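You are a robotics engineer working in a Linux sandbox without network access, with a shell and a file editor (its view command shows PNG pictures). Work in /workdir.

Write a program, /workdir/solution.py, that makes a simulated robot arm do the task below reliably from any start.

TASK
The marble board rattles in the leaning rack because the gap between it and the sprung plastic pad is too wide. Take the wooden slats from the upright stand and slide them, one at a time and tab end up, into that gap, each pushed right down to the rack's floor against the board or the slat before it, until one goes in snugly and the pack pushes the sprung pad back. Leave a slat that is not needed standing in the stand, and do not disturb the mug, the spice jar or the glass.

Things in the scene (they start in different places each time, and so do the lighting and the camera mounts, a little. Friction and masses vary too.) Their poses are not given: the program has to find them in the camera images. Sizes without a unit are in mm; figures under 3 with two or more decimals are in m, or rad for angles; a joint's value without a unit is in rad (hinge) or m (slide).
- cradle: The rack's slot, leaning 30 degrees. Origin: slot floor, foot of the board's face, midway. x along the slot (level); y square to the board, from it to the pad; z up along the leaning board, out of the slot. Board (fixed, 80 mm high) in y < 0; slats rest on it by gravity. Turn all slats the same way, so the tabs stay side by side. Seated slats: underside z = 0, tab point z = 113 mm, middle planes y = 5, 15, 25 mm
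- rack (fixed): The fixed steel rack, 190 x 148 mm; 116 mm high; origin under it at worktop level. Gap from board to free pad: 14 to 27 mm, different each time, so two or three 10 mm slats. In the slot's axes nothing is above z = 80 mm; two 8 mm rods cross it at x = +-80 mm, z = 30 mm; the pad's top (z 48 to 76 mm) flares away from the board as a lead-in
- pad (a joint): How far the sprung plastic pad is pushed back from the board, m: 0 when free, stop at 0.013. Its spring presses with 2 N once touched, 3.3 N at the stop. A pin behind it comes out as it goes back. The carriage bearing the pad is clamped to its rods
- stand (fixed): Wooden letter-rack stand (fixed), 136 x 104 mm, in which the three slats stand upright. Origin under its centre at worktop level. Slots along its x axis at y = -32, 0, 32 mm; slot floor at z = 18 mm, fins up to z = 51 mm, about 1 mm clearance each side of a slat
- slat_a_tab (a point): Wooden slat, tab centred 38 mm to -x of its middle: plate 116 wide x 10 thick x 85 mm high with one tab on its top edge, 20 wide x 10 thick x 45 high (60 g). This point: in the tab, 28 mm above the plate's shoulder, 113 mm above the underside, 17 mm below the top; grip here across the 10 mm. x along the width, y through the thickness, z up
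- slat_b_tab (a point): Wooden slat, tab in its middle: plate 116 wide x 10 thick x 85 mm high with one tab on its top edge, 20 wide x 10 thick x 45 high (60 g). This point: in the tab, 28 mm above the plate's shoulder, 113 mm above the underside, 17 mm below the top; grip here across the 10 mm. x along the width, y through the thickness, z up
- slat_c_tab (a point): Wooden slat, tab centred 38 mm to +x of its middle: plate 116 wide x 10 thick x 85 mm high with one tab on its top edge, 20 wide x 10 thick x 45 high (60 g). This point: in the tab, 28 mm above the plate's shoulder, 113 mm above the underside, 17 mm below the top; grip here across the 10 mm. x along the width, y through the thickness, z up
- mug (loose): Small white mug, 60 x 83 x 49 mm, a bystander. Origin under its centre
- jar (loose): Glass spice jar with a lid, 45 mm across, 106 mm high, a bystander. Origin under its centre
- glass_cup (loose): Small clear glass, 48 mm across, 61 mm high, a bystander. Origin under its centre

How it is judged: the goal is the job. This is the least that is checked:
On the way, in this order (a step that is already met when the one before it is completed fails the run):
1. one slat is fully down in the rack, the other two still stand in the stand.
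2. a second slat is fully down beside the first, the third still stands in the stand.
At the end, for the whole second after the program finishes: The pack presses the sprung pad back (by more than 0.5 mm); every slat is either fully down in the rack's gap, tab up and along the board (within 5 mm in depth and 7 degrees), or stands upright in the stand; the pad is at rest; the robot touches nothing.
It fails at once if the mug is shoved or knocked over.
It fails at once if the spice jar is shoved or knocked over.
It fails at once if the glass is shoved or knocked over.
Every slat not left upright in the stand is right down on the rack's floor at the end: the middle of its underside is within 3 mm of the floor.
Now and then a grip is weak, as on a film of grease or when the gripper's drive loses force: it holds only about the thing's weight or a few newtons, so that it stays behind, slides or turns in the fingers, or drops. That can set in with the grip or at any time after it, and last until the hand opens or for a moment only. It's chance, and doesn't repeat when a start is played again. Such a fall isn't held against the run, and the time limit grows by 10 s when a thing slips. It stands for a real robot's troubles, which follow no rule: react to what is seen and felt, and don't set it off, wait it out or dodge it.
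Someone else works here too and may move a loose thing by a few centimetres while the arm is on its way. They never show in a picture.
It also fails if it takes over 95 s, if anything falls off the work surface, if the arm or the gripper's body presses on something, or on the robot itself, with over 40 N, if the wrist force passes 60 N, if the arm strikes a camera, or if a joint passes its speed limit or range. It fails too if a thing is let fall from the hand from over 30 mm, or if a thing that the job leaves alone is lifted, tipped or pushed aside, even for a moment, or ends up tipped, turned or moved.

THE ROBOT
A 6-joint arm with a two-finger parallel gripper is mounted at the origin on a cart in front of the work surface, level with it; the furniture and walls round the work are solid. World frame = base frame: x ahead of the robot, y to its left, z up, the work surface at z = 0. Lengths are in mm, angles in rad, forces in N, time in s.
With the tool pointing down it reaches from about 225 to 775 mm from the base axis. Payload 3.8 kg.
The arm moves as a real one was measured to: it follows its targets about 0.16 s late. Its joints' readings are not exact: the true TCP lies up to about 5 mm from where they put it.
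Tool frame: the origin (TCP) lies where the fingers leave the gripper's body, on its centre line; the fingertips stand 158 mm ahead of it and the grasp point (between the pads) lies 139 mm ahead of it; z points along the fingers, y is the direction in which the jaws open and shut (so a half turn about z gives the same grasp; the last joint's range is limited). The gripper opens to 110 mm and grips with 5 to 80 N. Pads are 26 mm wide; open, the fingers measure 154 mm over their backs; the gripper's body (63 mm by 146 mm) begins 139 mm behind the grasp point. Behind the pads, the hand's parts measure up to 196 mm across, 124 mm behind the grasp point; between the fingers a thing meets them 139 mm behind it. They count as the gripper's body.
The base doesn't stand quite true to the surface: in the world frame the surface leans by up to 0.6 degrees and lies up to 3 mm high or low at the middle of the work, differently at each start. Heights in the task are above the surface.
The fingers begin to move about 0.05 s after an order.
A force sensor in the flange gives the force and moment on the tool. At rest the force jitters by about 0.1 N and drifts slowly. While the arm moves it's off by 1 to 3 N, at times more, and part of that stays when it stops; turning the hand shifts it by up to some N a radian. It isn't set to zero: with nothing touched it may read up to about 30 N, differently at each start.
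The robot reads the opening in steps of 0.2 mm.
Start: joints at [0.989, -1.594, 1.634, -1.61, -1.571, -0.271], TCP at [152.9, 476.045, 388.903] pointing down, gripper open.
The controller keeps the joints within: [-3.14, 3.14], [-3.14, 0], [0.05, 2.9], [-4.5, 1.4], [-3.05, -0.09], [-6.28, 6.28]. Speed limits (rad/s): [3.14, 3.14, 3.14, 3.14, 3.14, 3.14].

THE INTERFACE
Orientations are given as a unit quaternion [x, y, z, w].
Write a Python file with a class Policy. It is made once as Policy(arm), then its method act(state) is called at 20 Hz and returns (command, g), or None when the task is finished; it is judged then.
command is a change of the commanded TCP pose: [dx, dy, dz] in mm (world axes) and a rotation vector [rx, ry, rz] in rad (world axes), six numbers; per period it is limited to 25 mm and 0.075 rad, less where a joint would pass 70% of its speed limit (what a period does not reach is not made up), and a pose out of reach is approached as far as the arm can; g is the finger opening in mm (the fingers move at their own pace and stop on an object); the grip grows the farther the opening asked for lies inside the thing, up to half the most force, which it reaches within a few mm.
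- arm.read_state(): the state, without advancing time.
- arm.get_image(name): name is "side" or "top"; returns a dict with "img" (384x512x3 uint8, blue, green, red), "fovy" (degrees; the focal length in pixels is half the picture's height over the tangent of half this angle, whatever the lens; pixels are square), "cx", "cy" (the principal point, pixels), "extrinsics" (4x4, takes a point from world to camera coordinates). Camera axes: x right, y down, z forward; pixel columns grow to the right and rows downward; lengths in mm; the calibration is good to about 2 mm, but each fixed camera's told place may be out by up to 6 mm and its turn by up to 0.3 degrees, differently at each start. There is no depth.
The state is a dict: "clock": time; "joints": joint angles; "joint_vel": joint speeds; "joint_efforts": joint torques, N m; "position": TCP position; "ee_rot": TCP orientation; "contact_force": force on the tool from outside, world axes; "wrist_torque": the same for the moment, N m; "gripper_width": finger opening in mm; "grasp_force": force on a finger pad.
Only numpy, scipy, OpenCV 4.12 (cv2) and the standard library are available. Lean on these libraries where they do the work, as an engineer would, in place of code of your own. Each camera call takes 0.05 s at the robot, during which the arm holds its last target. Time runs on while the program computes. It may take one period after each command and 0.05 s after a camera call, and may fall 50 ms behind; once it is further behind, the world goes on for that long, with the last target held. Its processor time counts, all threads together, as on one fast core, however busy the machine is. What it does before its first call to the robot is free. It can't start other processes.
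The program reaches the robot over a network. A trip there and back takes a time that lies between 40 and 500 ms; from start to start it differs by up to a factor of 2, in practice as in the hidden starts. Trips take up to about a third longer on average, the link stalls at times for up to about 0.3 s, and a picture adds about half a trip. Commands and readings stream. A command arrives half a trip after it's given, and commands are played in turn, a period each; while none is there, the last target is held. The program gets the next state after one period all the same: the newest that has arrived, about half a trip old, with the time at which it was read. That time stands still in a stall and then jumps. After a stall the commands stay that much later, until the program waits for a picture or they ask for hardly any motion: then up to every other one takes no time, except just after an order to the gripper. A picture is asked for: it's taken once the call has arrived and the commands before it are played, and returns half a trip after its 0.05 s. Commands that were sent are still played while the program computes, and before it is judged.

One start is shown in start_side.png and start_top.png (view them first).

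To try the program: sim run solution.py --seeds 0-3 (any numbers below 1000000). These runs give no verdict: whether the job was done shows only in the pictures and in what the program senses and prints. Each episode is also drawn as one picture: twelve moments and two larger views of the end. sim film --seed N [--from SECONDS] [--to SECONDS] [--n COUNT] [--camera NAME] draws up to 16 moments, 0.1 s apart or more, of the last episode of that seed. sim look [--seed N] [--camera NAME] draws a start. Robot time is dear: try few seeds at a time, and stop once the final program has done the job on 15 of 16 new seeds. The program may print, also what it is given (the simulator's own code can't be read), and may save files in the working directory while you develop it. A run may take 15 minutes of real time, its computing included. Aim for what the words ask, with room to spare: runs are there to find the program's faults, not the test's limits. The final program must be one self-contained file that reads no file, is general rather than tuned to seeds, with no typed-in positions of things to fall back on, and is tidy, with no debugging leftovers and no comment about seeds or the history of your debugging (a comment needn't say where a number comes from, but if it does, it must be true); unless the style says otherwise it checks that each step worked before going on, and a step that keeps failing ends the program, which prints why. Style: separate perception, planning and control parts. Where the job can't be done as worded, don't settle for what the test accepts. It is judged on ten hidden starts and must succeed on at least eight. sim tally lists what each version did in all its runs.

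View /workdir/start_side.png

View /workdir/start_top.png

```bash
cd /workdir; ls -la; sim --help; nproc; python3 -c "import numpy, scipy, cv2; print(numpy.__version__, scipy.__version__, cv2.__version__)"
```

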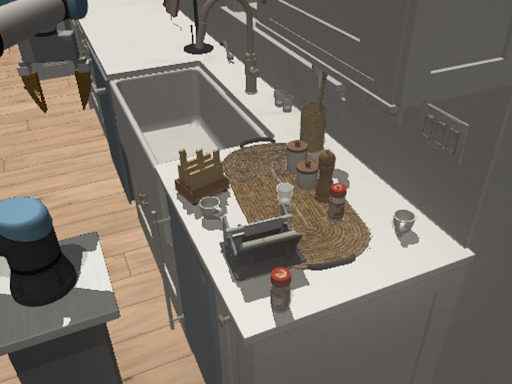

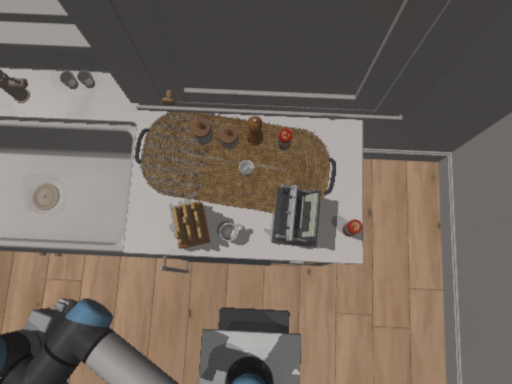

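```text
total 548
drwxr-xr-x  3 agent agent   4096 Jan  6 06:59 .
drwxr-xr-x 23 root  root    4096 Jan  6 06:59 ..
drwxr-xr-x  2 agent agent   4096 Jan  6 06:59 pics
-rw-r--r--  1 agent agent 302238 Jan  1  1970 start_side.png
-rw-r--r--  1 agent agent 243124 Jan  1  1970 start_top.png
usage: sim [-h] {run,look,film,tally} ...

positional arguments:
  {run,look,film,tally}

options:
  -h, --help            show this help message and exit
4
2.3.5 1.16.1 4.12.0
```

```bash
cd /workdir; for c in run look film tally; do sim $c --help; done; ls pics; python3 -c "
import cv2
a=cv2.imread('start_side.png');b=cv2.imread('start_top.png');print(a.shape)
cv2.imwrite('z1.png',cv2.resize(a[130:310,150:350],None,fx=6,fy=6,interpolation=cv2.INTER_CUBIC))
cv2.imwrite('z2.png',cv2.resize(b[150:270,160:370],None,fx=6,fy=6,interpolation=cv2.INTER_CUBIC))"
```

View /workdir/z1.png

View /workdir/z2.png

```text
usage: sim run [-h] [--seeds SEEDS] [--film] program

positional arguments:
  program

options:
  -h, --help     show this help message and exit
  --seeds SEEDS
  --film
usage: sim look [-h] [--seed SEED] [--camera CAMERA]

options:
  -h, --help       show this help message and exit
  --seed SEED
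  --camera CAMERA
usage: sim film [-h] [--seed SEED] [--from START] [--to STOP] [--n N]
                [--camera CAMERA]

options:
  -h, --help       show this help message and exit
  --seed SEED
  --from START
  --to STOP
  --n N
  --camera CAMERA
usage: sim tally [-h] [program]

positional arguments:
  program

options:
  -h, --help  show this help message and exit
(384, 512, 3)
```

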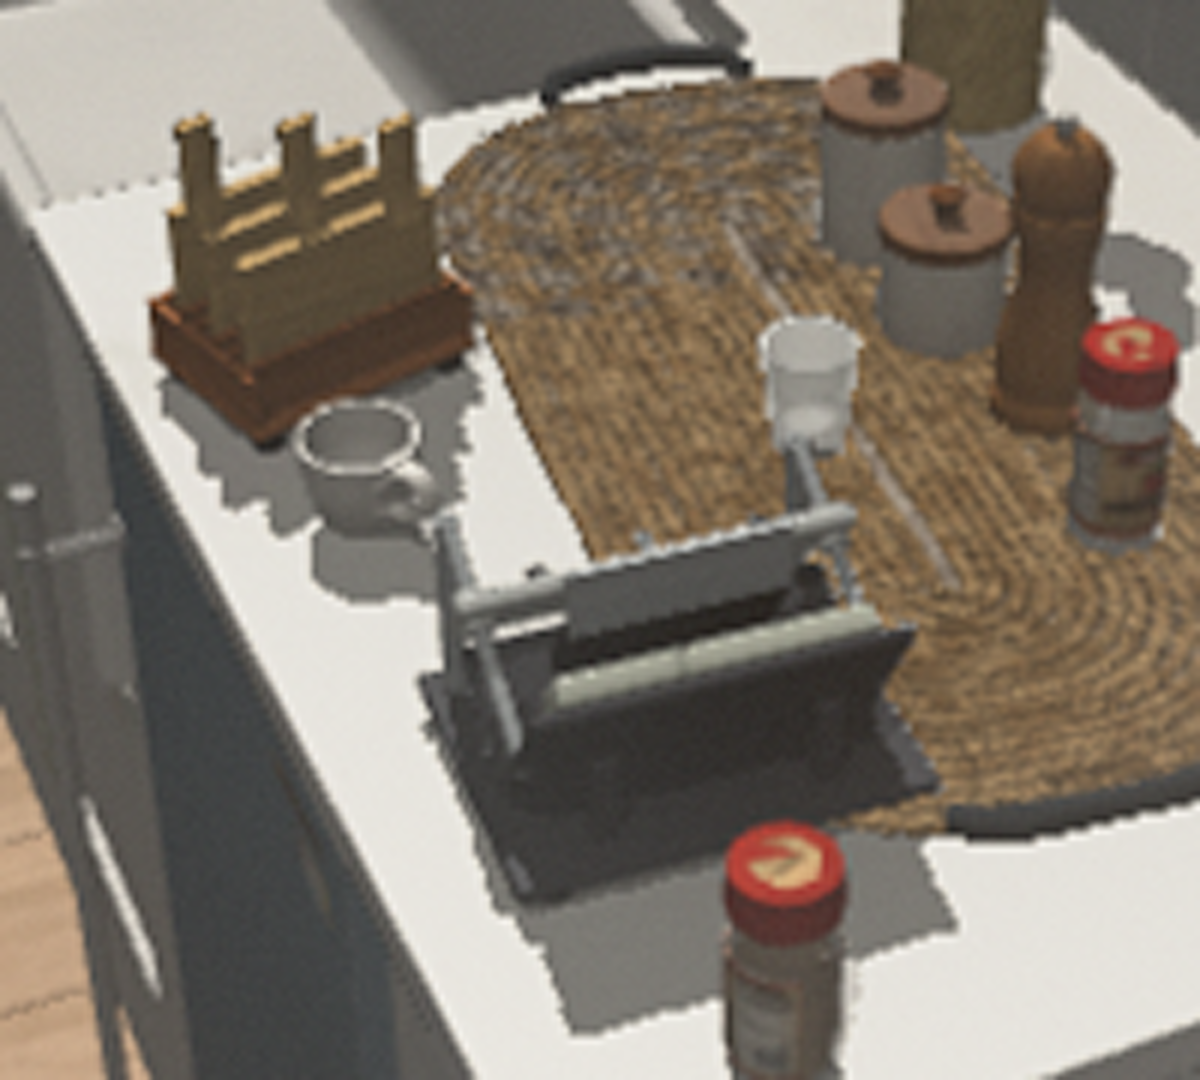

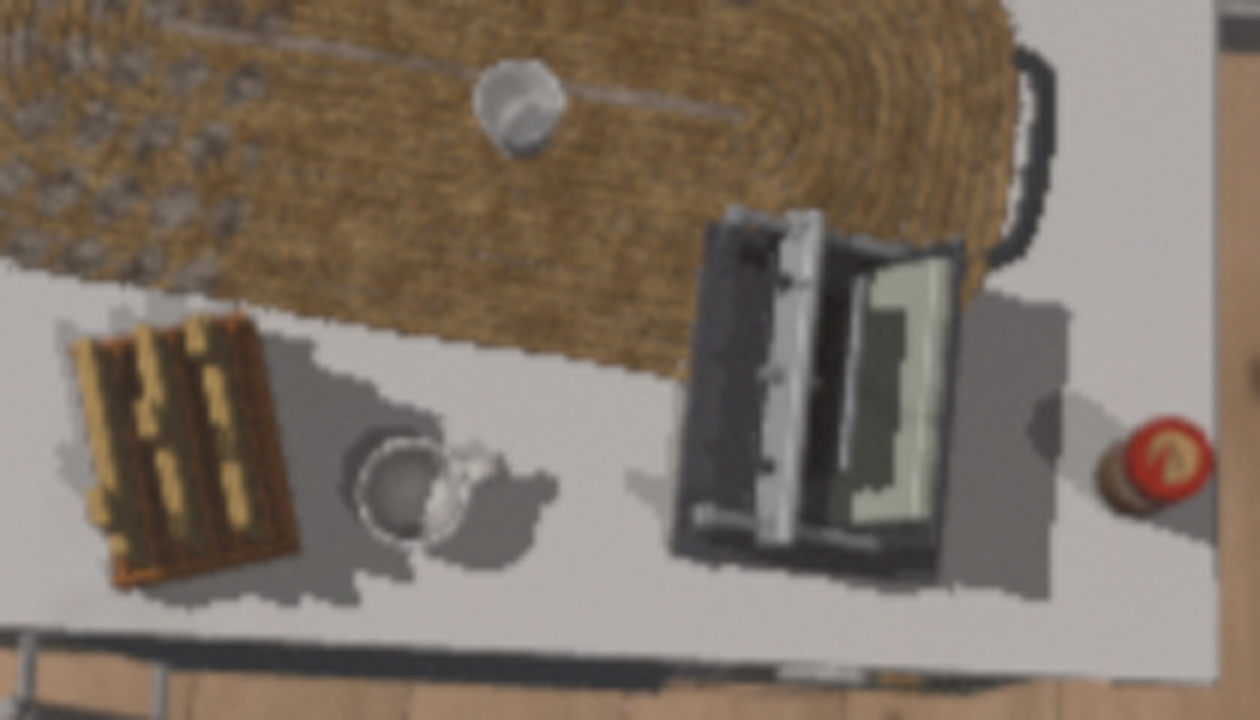

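```bash
cd /workdir; mkdir -p data; cat > grab.py <<'E'
import numpy as np, pickle, time, os
class Policy:
    def __init__(s, arm):
        s.arm=arm
    def act(s, st):
        d={'st':st}
        for n in ('top','side'):
            d[n]=s.arm.get_image(n)
            print(n, s.arm.read_state()['clock'])
        k=len(os.listdir('data'))
        pickle.dump(d,open('data/g_%d.pkl'%(int(abs(d['top']['extrinsics'][0][3])*1e4)),'wb'))
        print(int(abs(d['top']['extrinsics'][0][3])*1e4), st, {k:v for k,v in d['top'].items() if k!='img'}, {k:v for k,v in d['side'].items() if k!='img'})
        return None
E
time sim run grab.py --seeds 0-1; sim look --seed 2; ls pics data
```

```text
seed 0: ran (1.63 s)
  peaks (forces smoothed over 0.04 s; joint_speed as a share of its limit): {'wrist_N': 0.03, 'joint_speed': 0.0}
  printed:
    top 0.125
    side 0.2667
    27786 {'clock': 0.0, 'joints': array([ 0.988692, -1.594308,  1.633812, -1.610292, -1.5708  , -0.27132 ]), 'joint_vel': array([ 2.02615261e-04, -3.97073741e-06, -1.41207123e-03,  2.02313406e-04,
           -1.26171136e-03, -3.51435173e-04]), 'joint_efforts': array([ 2.55145134e-02, -2.34175589e+01, -2.45668473e+01, -2.85663678e+00,
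           -2.03110360e-02,  1.44981340e-02]), 'position': array([152.90038176, 476.03911889, 388.90016239]), 'ee_rot': array([-5.89149606e-01,  8.08023973e-01, -3.18125552e-06, -3.25370567e-06]), 'contact_force': array([  3.4768784 ,   6.08725111, -10.15817004]), 'wrist_torque': array([ 0.26042685, -0.03577555,  0.06831214]), 'grasp_force': 0.0, 'gripper_width': 110.53200000000001} {'fovy': 48.62075515772757, 'cx': 257.7136546315378, 'cy': 194.82434633765695, 'extrinsics': array([[-4.55422736e-03, -9.99979216e-01, -4.56369341e-03,
             2.77869543e+00],
           [-9.80167542e-01,  5.36807543e-03, -1.98097887e-01,
             5.95207185e+02],
           [ 1.98118268e-01,  3.57100134e-03, -9.80171618e-01,
             1.33069965e+03],
           [ 0.00000000e+00,  0.00000000e+00,  0.00000000e+00,
             1.00000000e+00]])} {'fovy': 42.50314817866454, 'cx': 260.16392102338773, 'cy': 192.16380243255404, 'extrinsics': array([[ 9.08072947e-01, -4.18207941e-01, -2.24864771e-02,
            -5.24108901e+02],
           [-2.57200002e-01, -5.14485765e-01, -8.18017455e-01,
             2.18267304e+02],
           [ 3.30532423e-01,  7.48603042e-01, -5.74753688e-01,
             1.20223977e+03],
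           [ 0.00000000e+00,  0.00000000e+00,  0.00000000e+00,
             1.00000000e+00]])}
seed 1: ran (1.65 s)
  peaks (forces smoothed over 0.04 s; joint_speed as a share of its limit): {'wrist_N': 0.02, 'joint_speed': 0.0}
  printed:
    top 0.1333
    side 0.3
    63940 {'clock': 0.0, 'joints': array([ 0.988704, -1.594296,  1.6338  , -1.610304, -1.5708  , -0.271296]), 'joint_vel': array([-0.00025997,  0.00011024, -0.00120322,  0.00042849,  0.00041703,
            0.0005313 ]), 'joint_efforts': array([-2.06596385e-01, -2.30532636e+01, -2.45802780e+01, -2.87610010e+00,
            1.05365199e-02,  3.37033094e-02]), 'position': array([152.89868295, 476.04705195, 388.90148226]), 'ee_rot': array([-5.89144758e-01,  8.08027508e-01, -1.07494799e-06,  2.36446710e-06]), 'contact_force': array([ 0.74202346, -6.22760141, -2.63087353]), 'wrist_torque': array([ 0.00949731, -0.02463464,  0.07066905]), 'grasp_force': 0.0, 'gripper_width': 110.53200000000001} {'fovy': 48.62075515772757, 'cx': 257.7136546315378, 'cy': 194.82434633765695, 'extrinsics': array([[-1.89984422e-02, -9.99811932e-01,  3.89353447e-03,
            -6.39407606e+00],
           [-9.85845531e-01,  1.80839638e-02, -1.66678011e-01,
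             5.62642478e+02],
           [ 1.66576254e-01, -7.00504612e-03, -9.86003692e-01,
             1.34186950e+03],
           [ 0.00000000e+00,  0.00000000e+00,  0.00000000e+00,
             1.00000000e+00]])} {'fovy': 42.50314817866454, 'cx': 260.16392102338773, 'cy': 192.16380243255404, 'extrinsics': array([[ 9.14688566e-01, -4.03835000e-01, -1.61901506e-02,
            -5.33958294e+02],
           [-2.57640155e-01, -5.51755698e-01, -7.93213212e-01,
             1.95237466e+02],
           [ 3.11394249e-01,  7.29714288e-01, -6.08728740e-01,
             1.21789752e+03],
           [ 0.00000000e+00,  0.00000000e+00,  0.00000000e+00,
             1.00000000e+00]])}
2 run
picture: /workdir/pics/look_1.png
data:
g_27786.pkl
g_63940.pkl

pics:
look_1.png

real	0m9.321s
user	0m0.024s
sys	0m0.008s
```

```bash
cd /workdir; sed -i 's/^        print(int.*$/        print(int(abs(d["top"]["extrinsics"][0][3])*1e4))/; /print(n, s/d' grab.py; sim run grab.py --seeds 2-15 | grep -v peaks | tr '\n' ' '
```

View /workdir/pics/look_1.png

```text
seed 2: ran (1.72 s)   printed:     55237 seed 3: ran (1.59 s)   printed:     49279 seed 4: ran (1.55 s)   printed:     220925 seed 5: ran (1.82 s)   printed:     63097 seed 6: ran (1.59 s)   printed:     349425 seed 7: ran (1.6 s)   printed:     279283 seed 8: ran (1.59 s)   printed:     344866 seed 9: ran (1.65 s)   printed:     413396 seed 10: ran (1.64 s)   printed:     166976 seed 11: ran (1.54 s)   printed:     194922 seed 12: ran (1.57 s)   printed:     324104 seed 13: ran (1.67 s)   printed:     74670 seed 14: ran (1.67 s)   printed:     78289 seed 15: ran (1.66 s)   printed:     367714 14 run
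```

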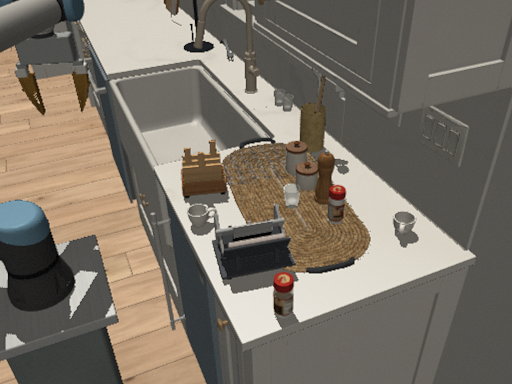

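```bash
cd /workdir/data; i=0; for k in 27786 63940 55237 49279 220925 63097 349425 279283 344866 413396 166976 194922 324104 74670 78289 367714; do mv g_$k.pkl s$i.pkl; i=$((i+1)); done; cd ..; cat > tile.py <<'E'
import pickle,cv2,numpy as np
for n,(y0,y1,x0,x1) in dict(top=(150,290,140,380),side=(130,310,140,360)).items():
    T=[cv2.resize(pickle.load(open(f'data/s{i}.pkl','rb'))[n]['img'][y0:y1,x0:x1],None,fx=2,fy=2,interpolation=cv2.INTER_CUBIC) for i in range(16)]
    cv2.imwrite(f't_{n}.png',np.vstack([np.hstack(T[i*4:i*4+4]) for i in range(4)]))
E
python3 tile.py
```

View /workdir/t_top.png

View /workdir/t_side.png

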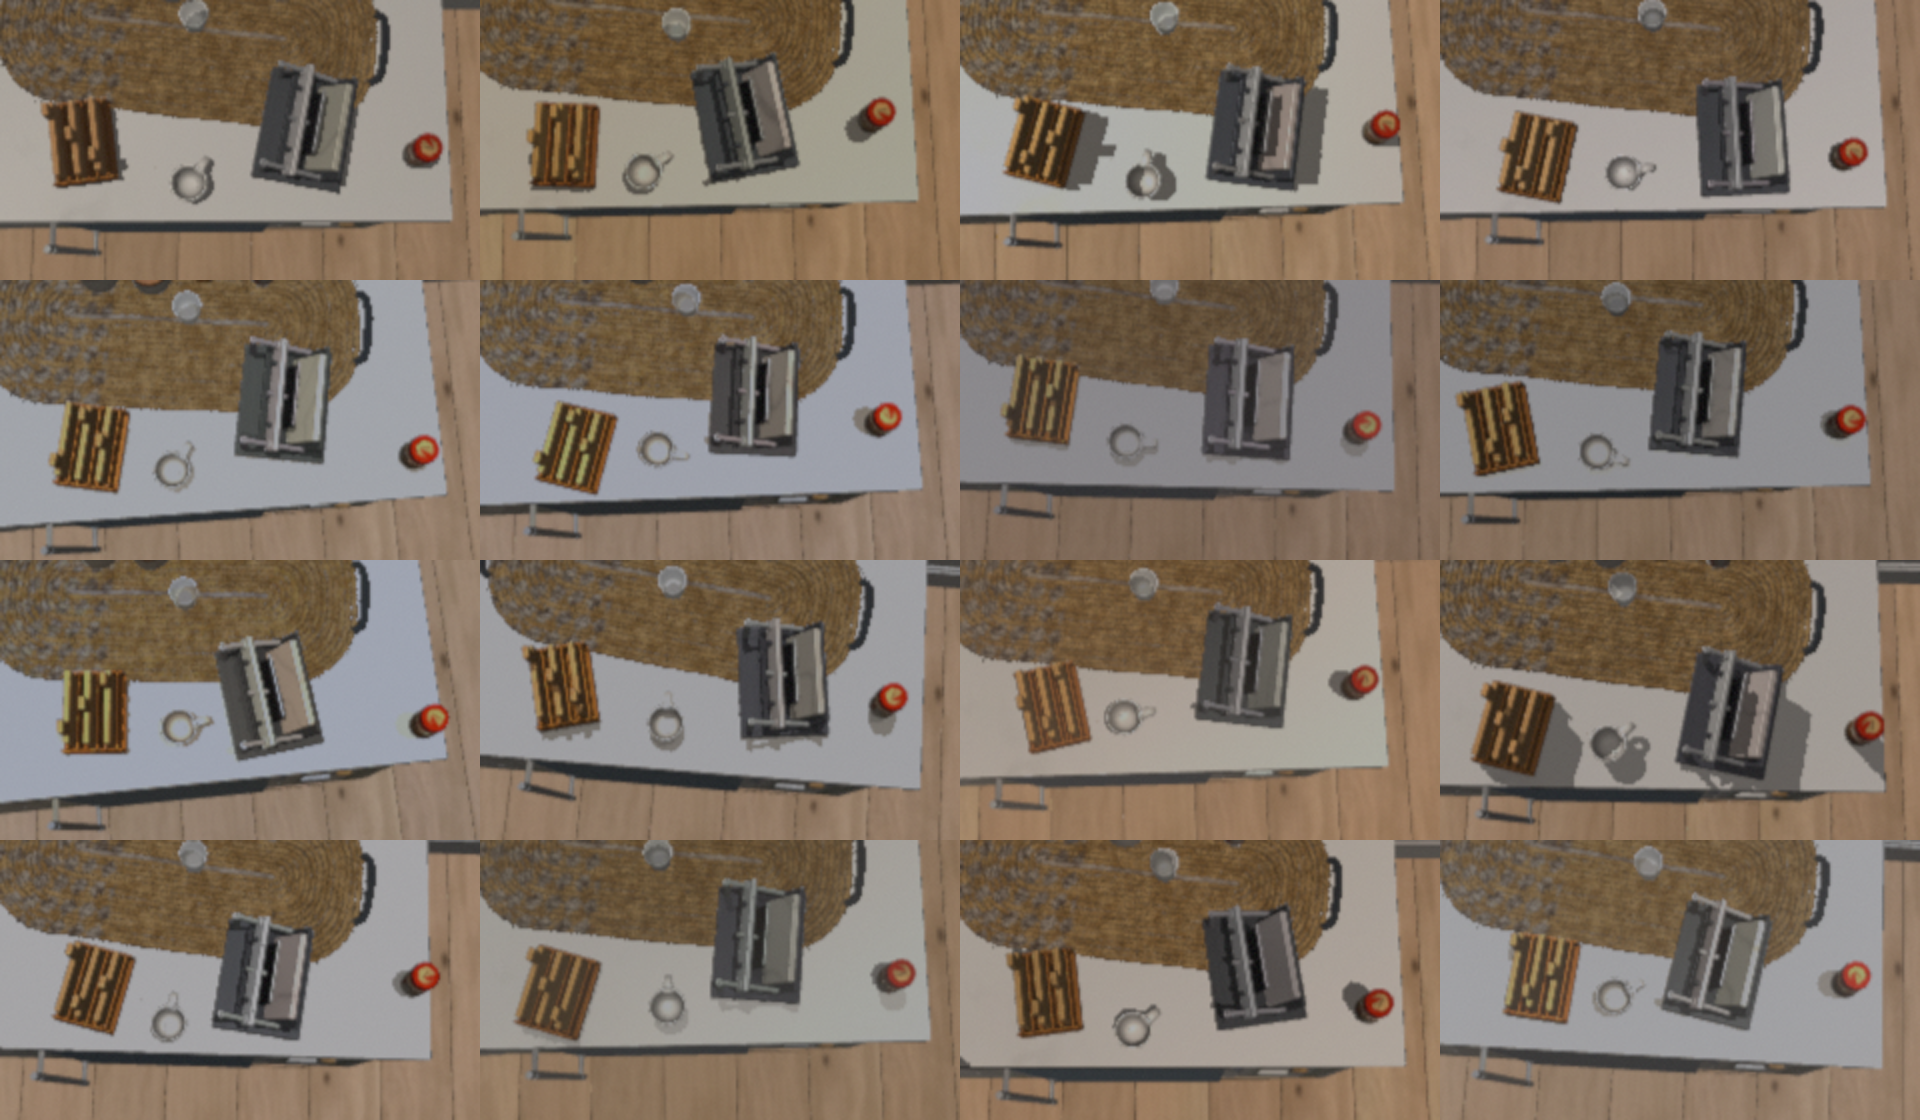

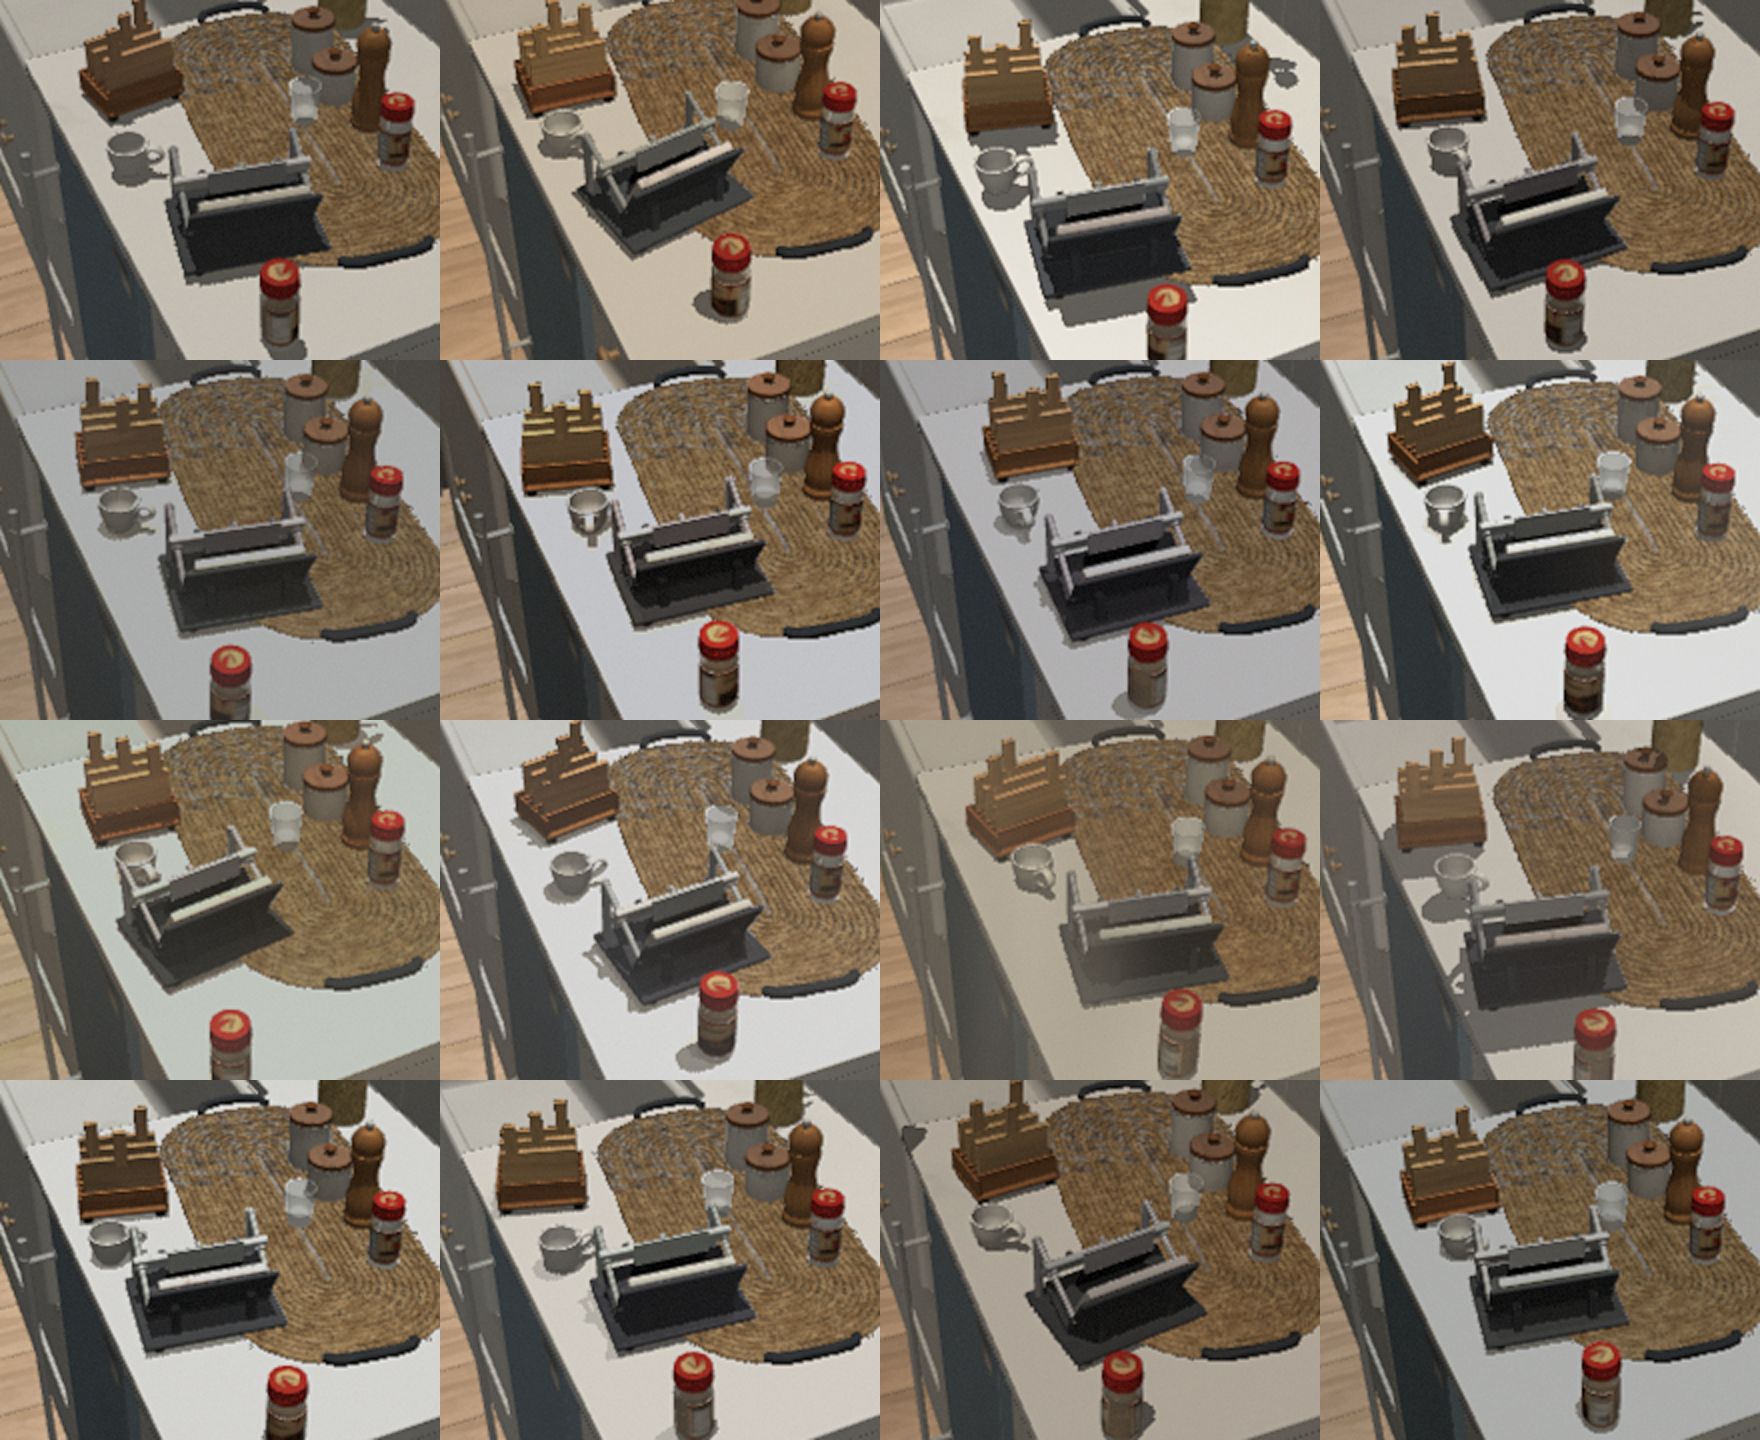

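```bash
cd /workdir; sim look --seed 1 --camera foo; sim film --seed 1 --n 1; sim film --seed 1 --n 1 --camera foo; ls pics; cat > noop.py <<'E'
class Policy:
    def __init__(s, arm): pass
    def act(s, st): return None
E
sim run noop.py --seeds 1 --film; ls -la pics
```

```text
picture: /workdir/pics/part_0_1.png
look_1.png
part_0_1.png
seed 1: ran (1.3 s)
  peaks (forces smoothed over 0.04 s; joint_speed as a share of its limit): {'wrist_N': 0.02, 'joint_speed': 0.0}
1 run
total 548
drwxr-xr-x 2 agent agent   4096 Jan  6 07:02 .
drwxr-xr-x 4 agent agent   4096 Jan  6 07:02 ..
-rw-r--r-- 1 agent agent 307081 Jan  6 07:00 look_1.png
-rw-r--r-- 1 agent agent 243874 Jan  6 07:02 part_0_1.png
refused: cameras: side, top
refused: cameras: side, top
```

View /workdir/pics/part_0_1.png

```bash
cd /workdir; cat > com.py <<'E'
import pickle,cv2,numpy as np
def load(i): return pickle.load(open(f'data/s{i}.pkl','rb'))
def proj(c,P):
    P=np.asarray(P,float);E=c['extrinsics'];Q=P@E[:3,:3].T+E[:3,3];f=192/np.tan(np.radians(c['fovy'])/2)
    return Q[...,:2]/Q[...,2:]*f+[c['cx'],c['cy']]
def back(c,uv,z):
    E=c['extrinsics'];f=192/np.tan(np.radians(c['fovy'])/2);o=-E[:3,:3].T@E[:3,3]
    d=E[:3,:3].T@np.array([(uv[0]-c['cx'])/f,(uv[1]-c['cy'])/f,1]);return o+d*(z-o[2])/d[2]
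E
python3 -c "
from com import *
R=[]
for n,P in (('top',[500,-130,50]),('side',[500,-130,50])):
  T=[]
  for i in (1,8,14,5):
    c=load(i)[n];u,v=proj(c,P).astype(int);E=c['extrinsics'];print(n,-E[:3,:3].T@E[:3,3])
    im=(255*(c['img'][v-45:v+45,u-55:u+55]/255)**.6).astype('u1')
    T.append(cv2.resize(im,None,fx=8,fy=8,interpolation=cv2.INTER_CUBIC))
  cv2.imwrite(f'z_{n}.png',np.vstack([np.hstack(T[:2]),np.hstack(T[2:])]))
"
```

View /workdir/z_top.png

View /workdir/z_side.png

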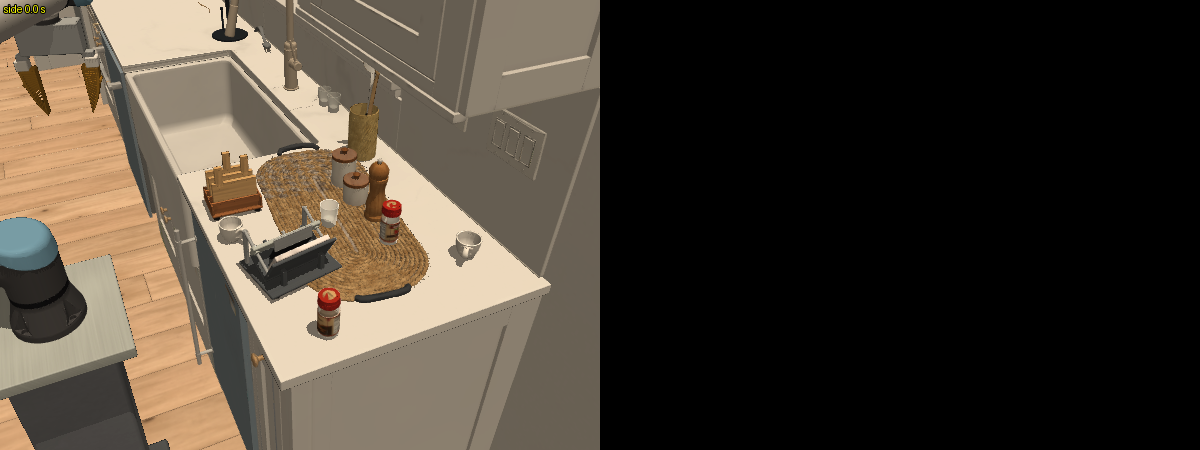

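```text
top [ 331.0335008    -7.16782202 1416.89330261]
top [ 299.78007359   -1.90592416 1434.13207438]
top [ 289.14191745   -8.50378589 1411.57461641]
top [ 296.18755045  -21.93563186 1440.74190987]
side [ 159.4602737  -996.62488316  887.58929351]
side [ 166.09735416 -993.27050562  879.49475793]
side [ 163.38809353 -984.6866799   866.44915134]
side [  163.23723945 -1014.73514861   860.2296783 ]
```

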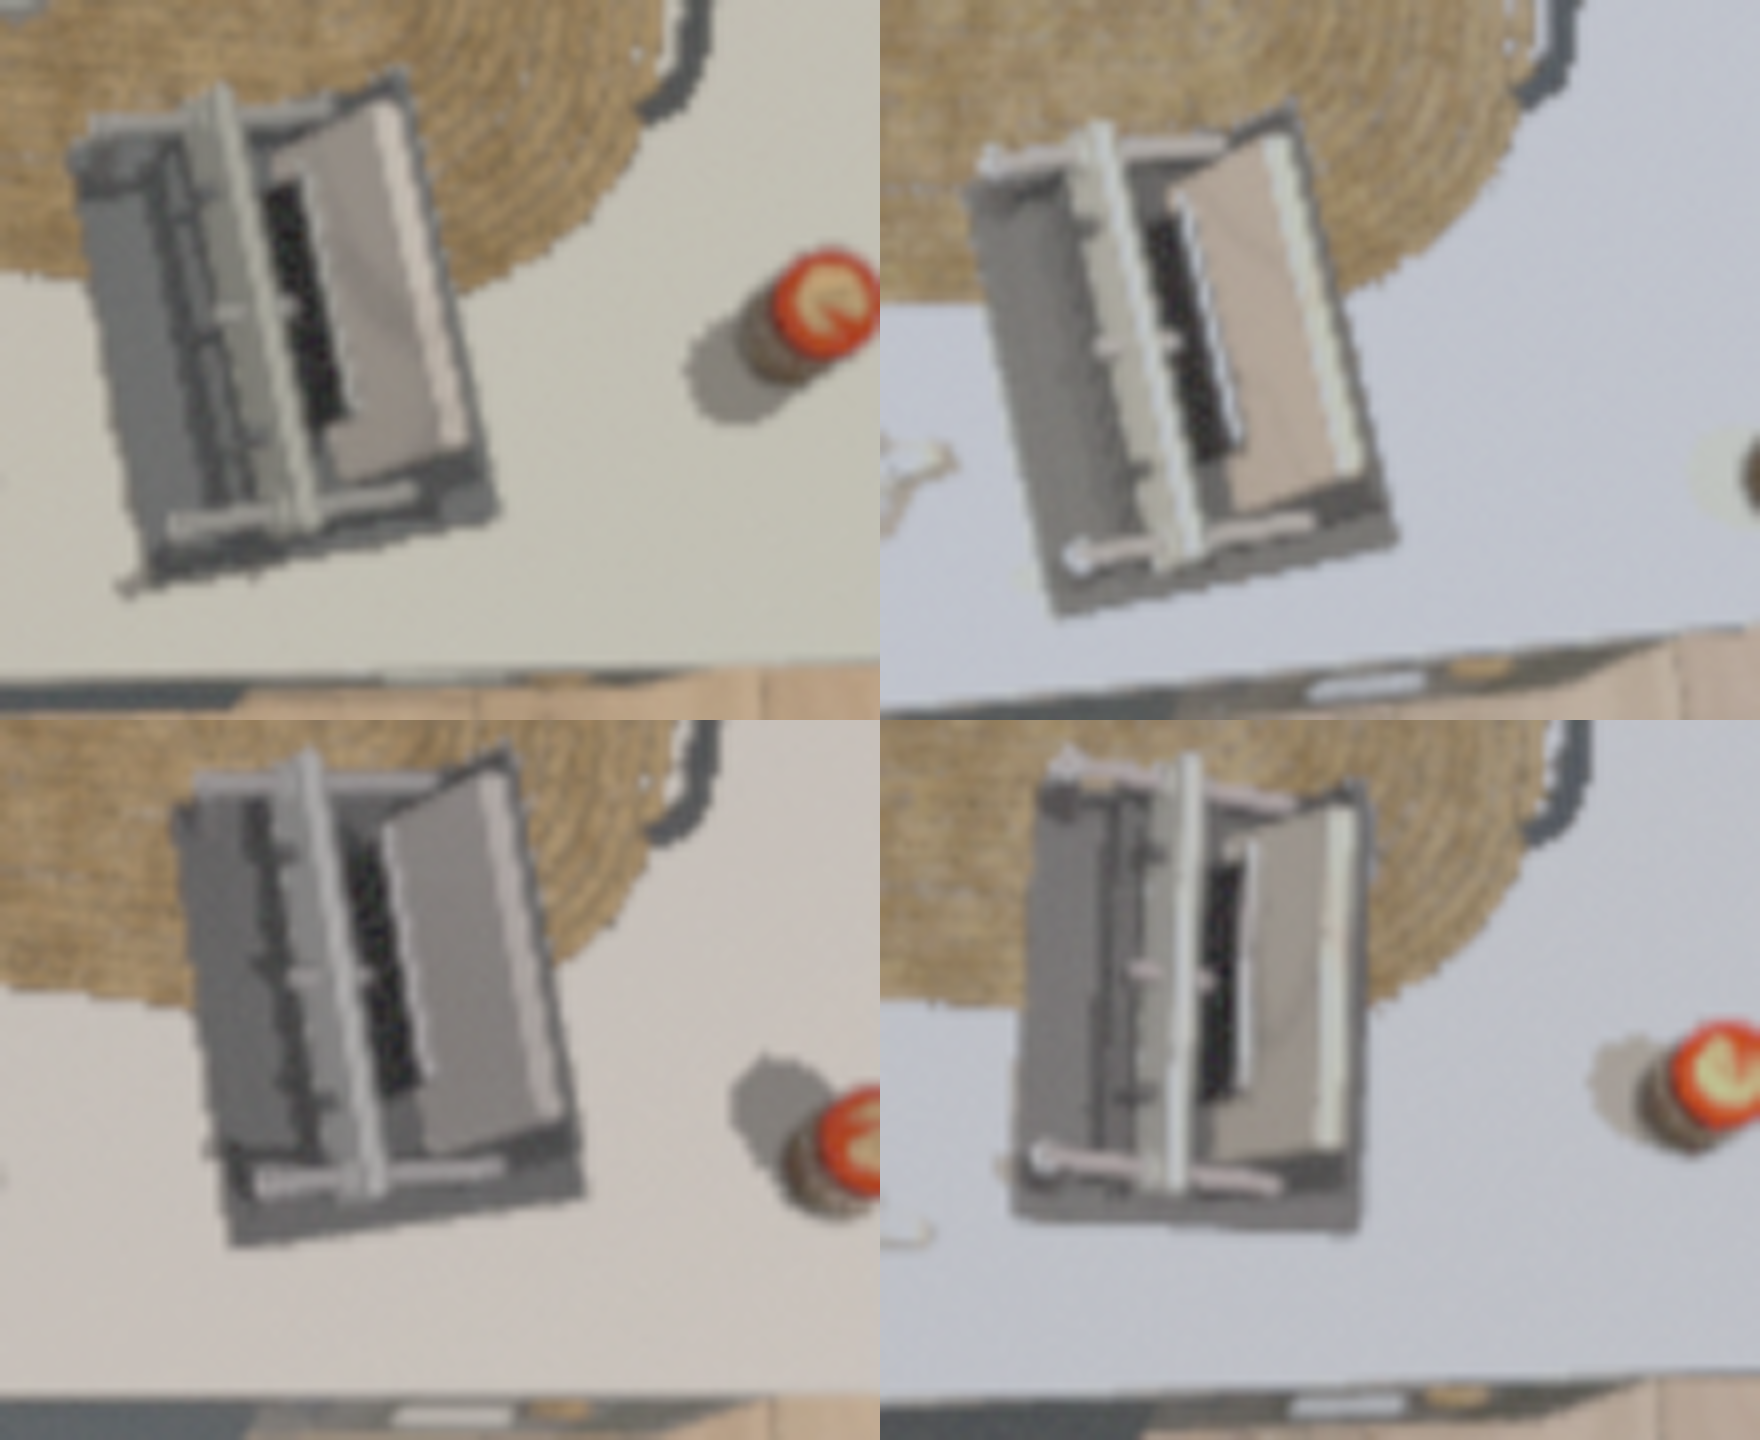

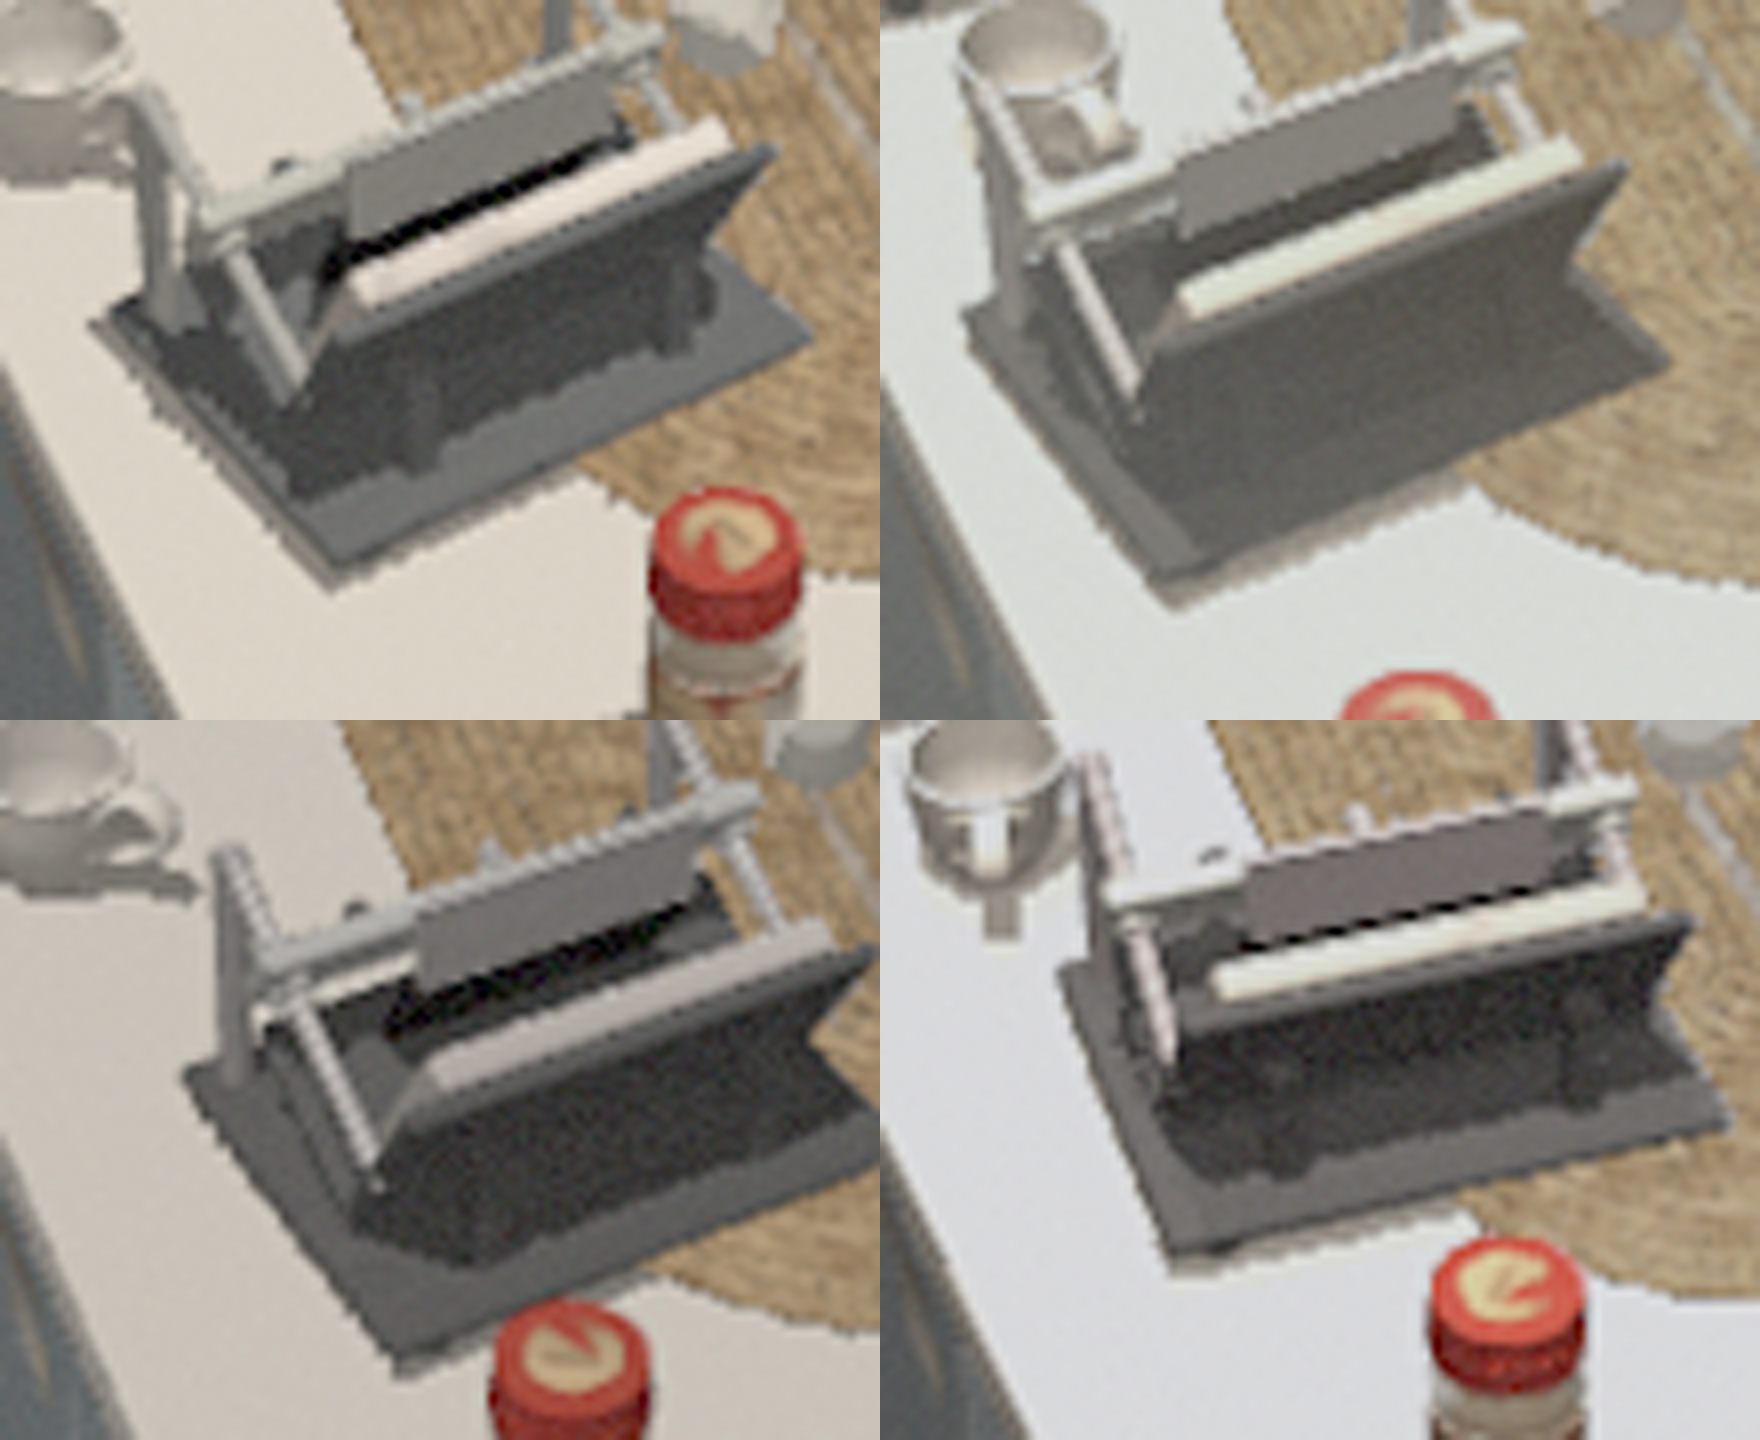

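```bash
cd /workdir; cat > tri.py <<'E'
from com import *
d=load(1)
def uv(n,p):
    u,v=proj(d[n],[500,-130,50]).astype(int);return np.array([u-55+(p[0]+.5)/8-.5,v-45+(p[1]+.5)/8-.5])
def tri(a,b):
    A=[];B=[]
    for n,p in(('top',a),('side',b)):
        o=back(d[n],uv(n,p),0);e=back(d[n],uv(n,p),100)-o;e/=np.linalg.norm(e);M=np.eye(3)-np.outer(e,e);A.append(M);B.append(M@o)
    x,r,*_=np.linalg.lstsq(np.vstack(A),np.hstack(B),rcond=None);return x,np.sqrt(r)
pts=dict(b1=((500,515),(330,565)),b2=((143,578),(92,320)),bd_near_front=((442,445),(352,275)),bd_near_back=((468,440),(368,308)),bd_far_front=((375,105),(712,120)),bd_far_back=((400,100),(732,150)),back_far=((405,68),(775,148)),rod0=((415,490),(298,398)),rod1=((170,525),(135,95)),car_near=((310,525),(212,222)),car_far=((220,85),(660,30)),pin=((220,312),(408,100)))
P={k:tri(*v) for k,v in pts.items()}
ey=P['b2'][0]-P['b1'][0];ey[2]=0;print(np.linalg.norm(ey));ey/=np.linalg.norm(ey);ex=np.cross(ey,[0,0,1])
o=(P['b2'][0]+P['b1'][0])/2+95*ex;o[2]=0;print(o,ex)
c,s=np.cos(np.pi/6),.5
for k,(x,r) in P.items():
    q=np.array([(x-o)@ex,(x-o)@ey,x[2]]);print(k,q.round(1),r.round(1),round(q[1]*c+q[2]*s,1),round(-q[1]*s+q[2]*c,1))
R=[]
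for n in ('top','side'):
  T=[]
  for i in (1,8,14,5):
    c=load(i)[n];u,v=proj(c,[460,205,60]).astype(int)
    im=(255*(c['img'][v-42:v+42,u-42:u+42]/255)**.7).astype('u1')
    T.append(cv2.resize(im,None,fx=6,fy=6,interpolation=cv2.INTER_CUBIC))
  R.append(np.hstack(T))
cv2.imwrite(f'z1.png',np.vstack(R))
E
python3 tri.py
```

View /workdir/z1.png

```text
151.65259177081805
[526.3591035  -62.30291903   0.        ] [ 0.98564578  0.16882653 -0.        ]
b1 [-95.  -75.8   3.8] [4.9] -63.8 41.2
b2 [-95.   75.8  -2.9] [0.9] 64.2 -40.4
bd_near_front [-68.  -49.6  91.9] [6.9] 2.9 104.4
bd_near_back [-68.2 -60.3  86.4] [5.8] -9.1 105.0
bd_far_front [ 69.1 -50.5  91.5] [5.6] 2.0 104.5
bd_far_back [ 69.9 -61.2  85.9] [5.1] -10.0 104.9
back_far [ 83.  -66.1  83.8] [5.6] -15.4 105.7
rod0 [-81.7 -39.5  40.7] [3.6] -13.8 55.0
rod1 [-80.5  61.5  96.9] [4.7] 101.7 53.1
car_near [-87.4   6.3  83.7] [8.4] 47.3 69.3
car_far [90.1  8.1 82.5] [5.2] 48.3 67.4
pin [ 0.4 25.5 81.5] [5.6] 62.9 57.8
```

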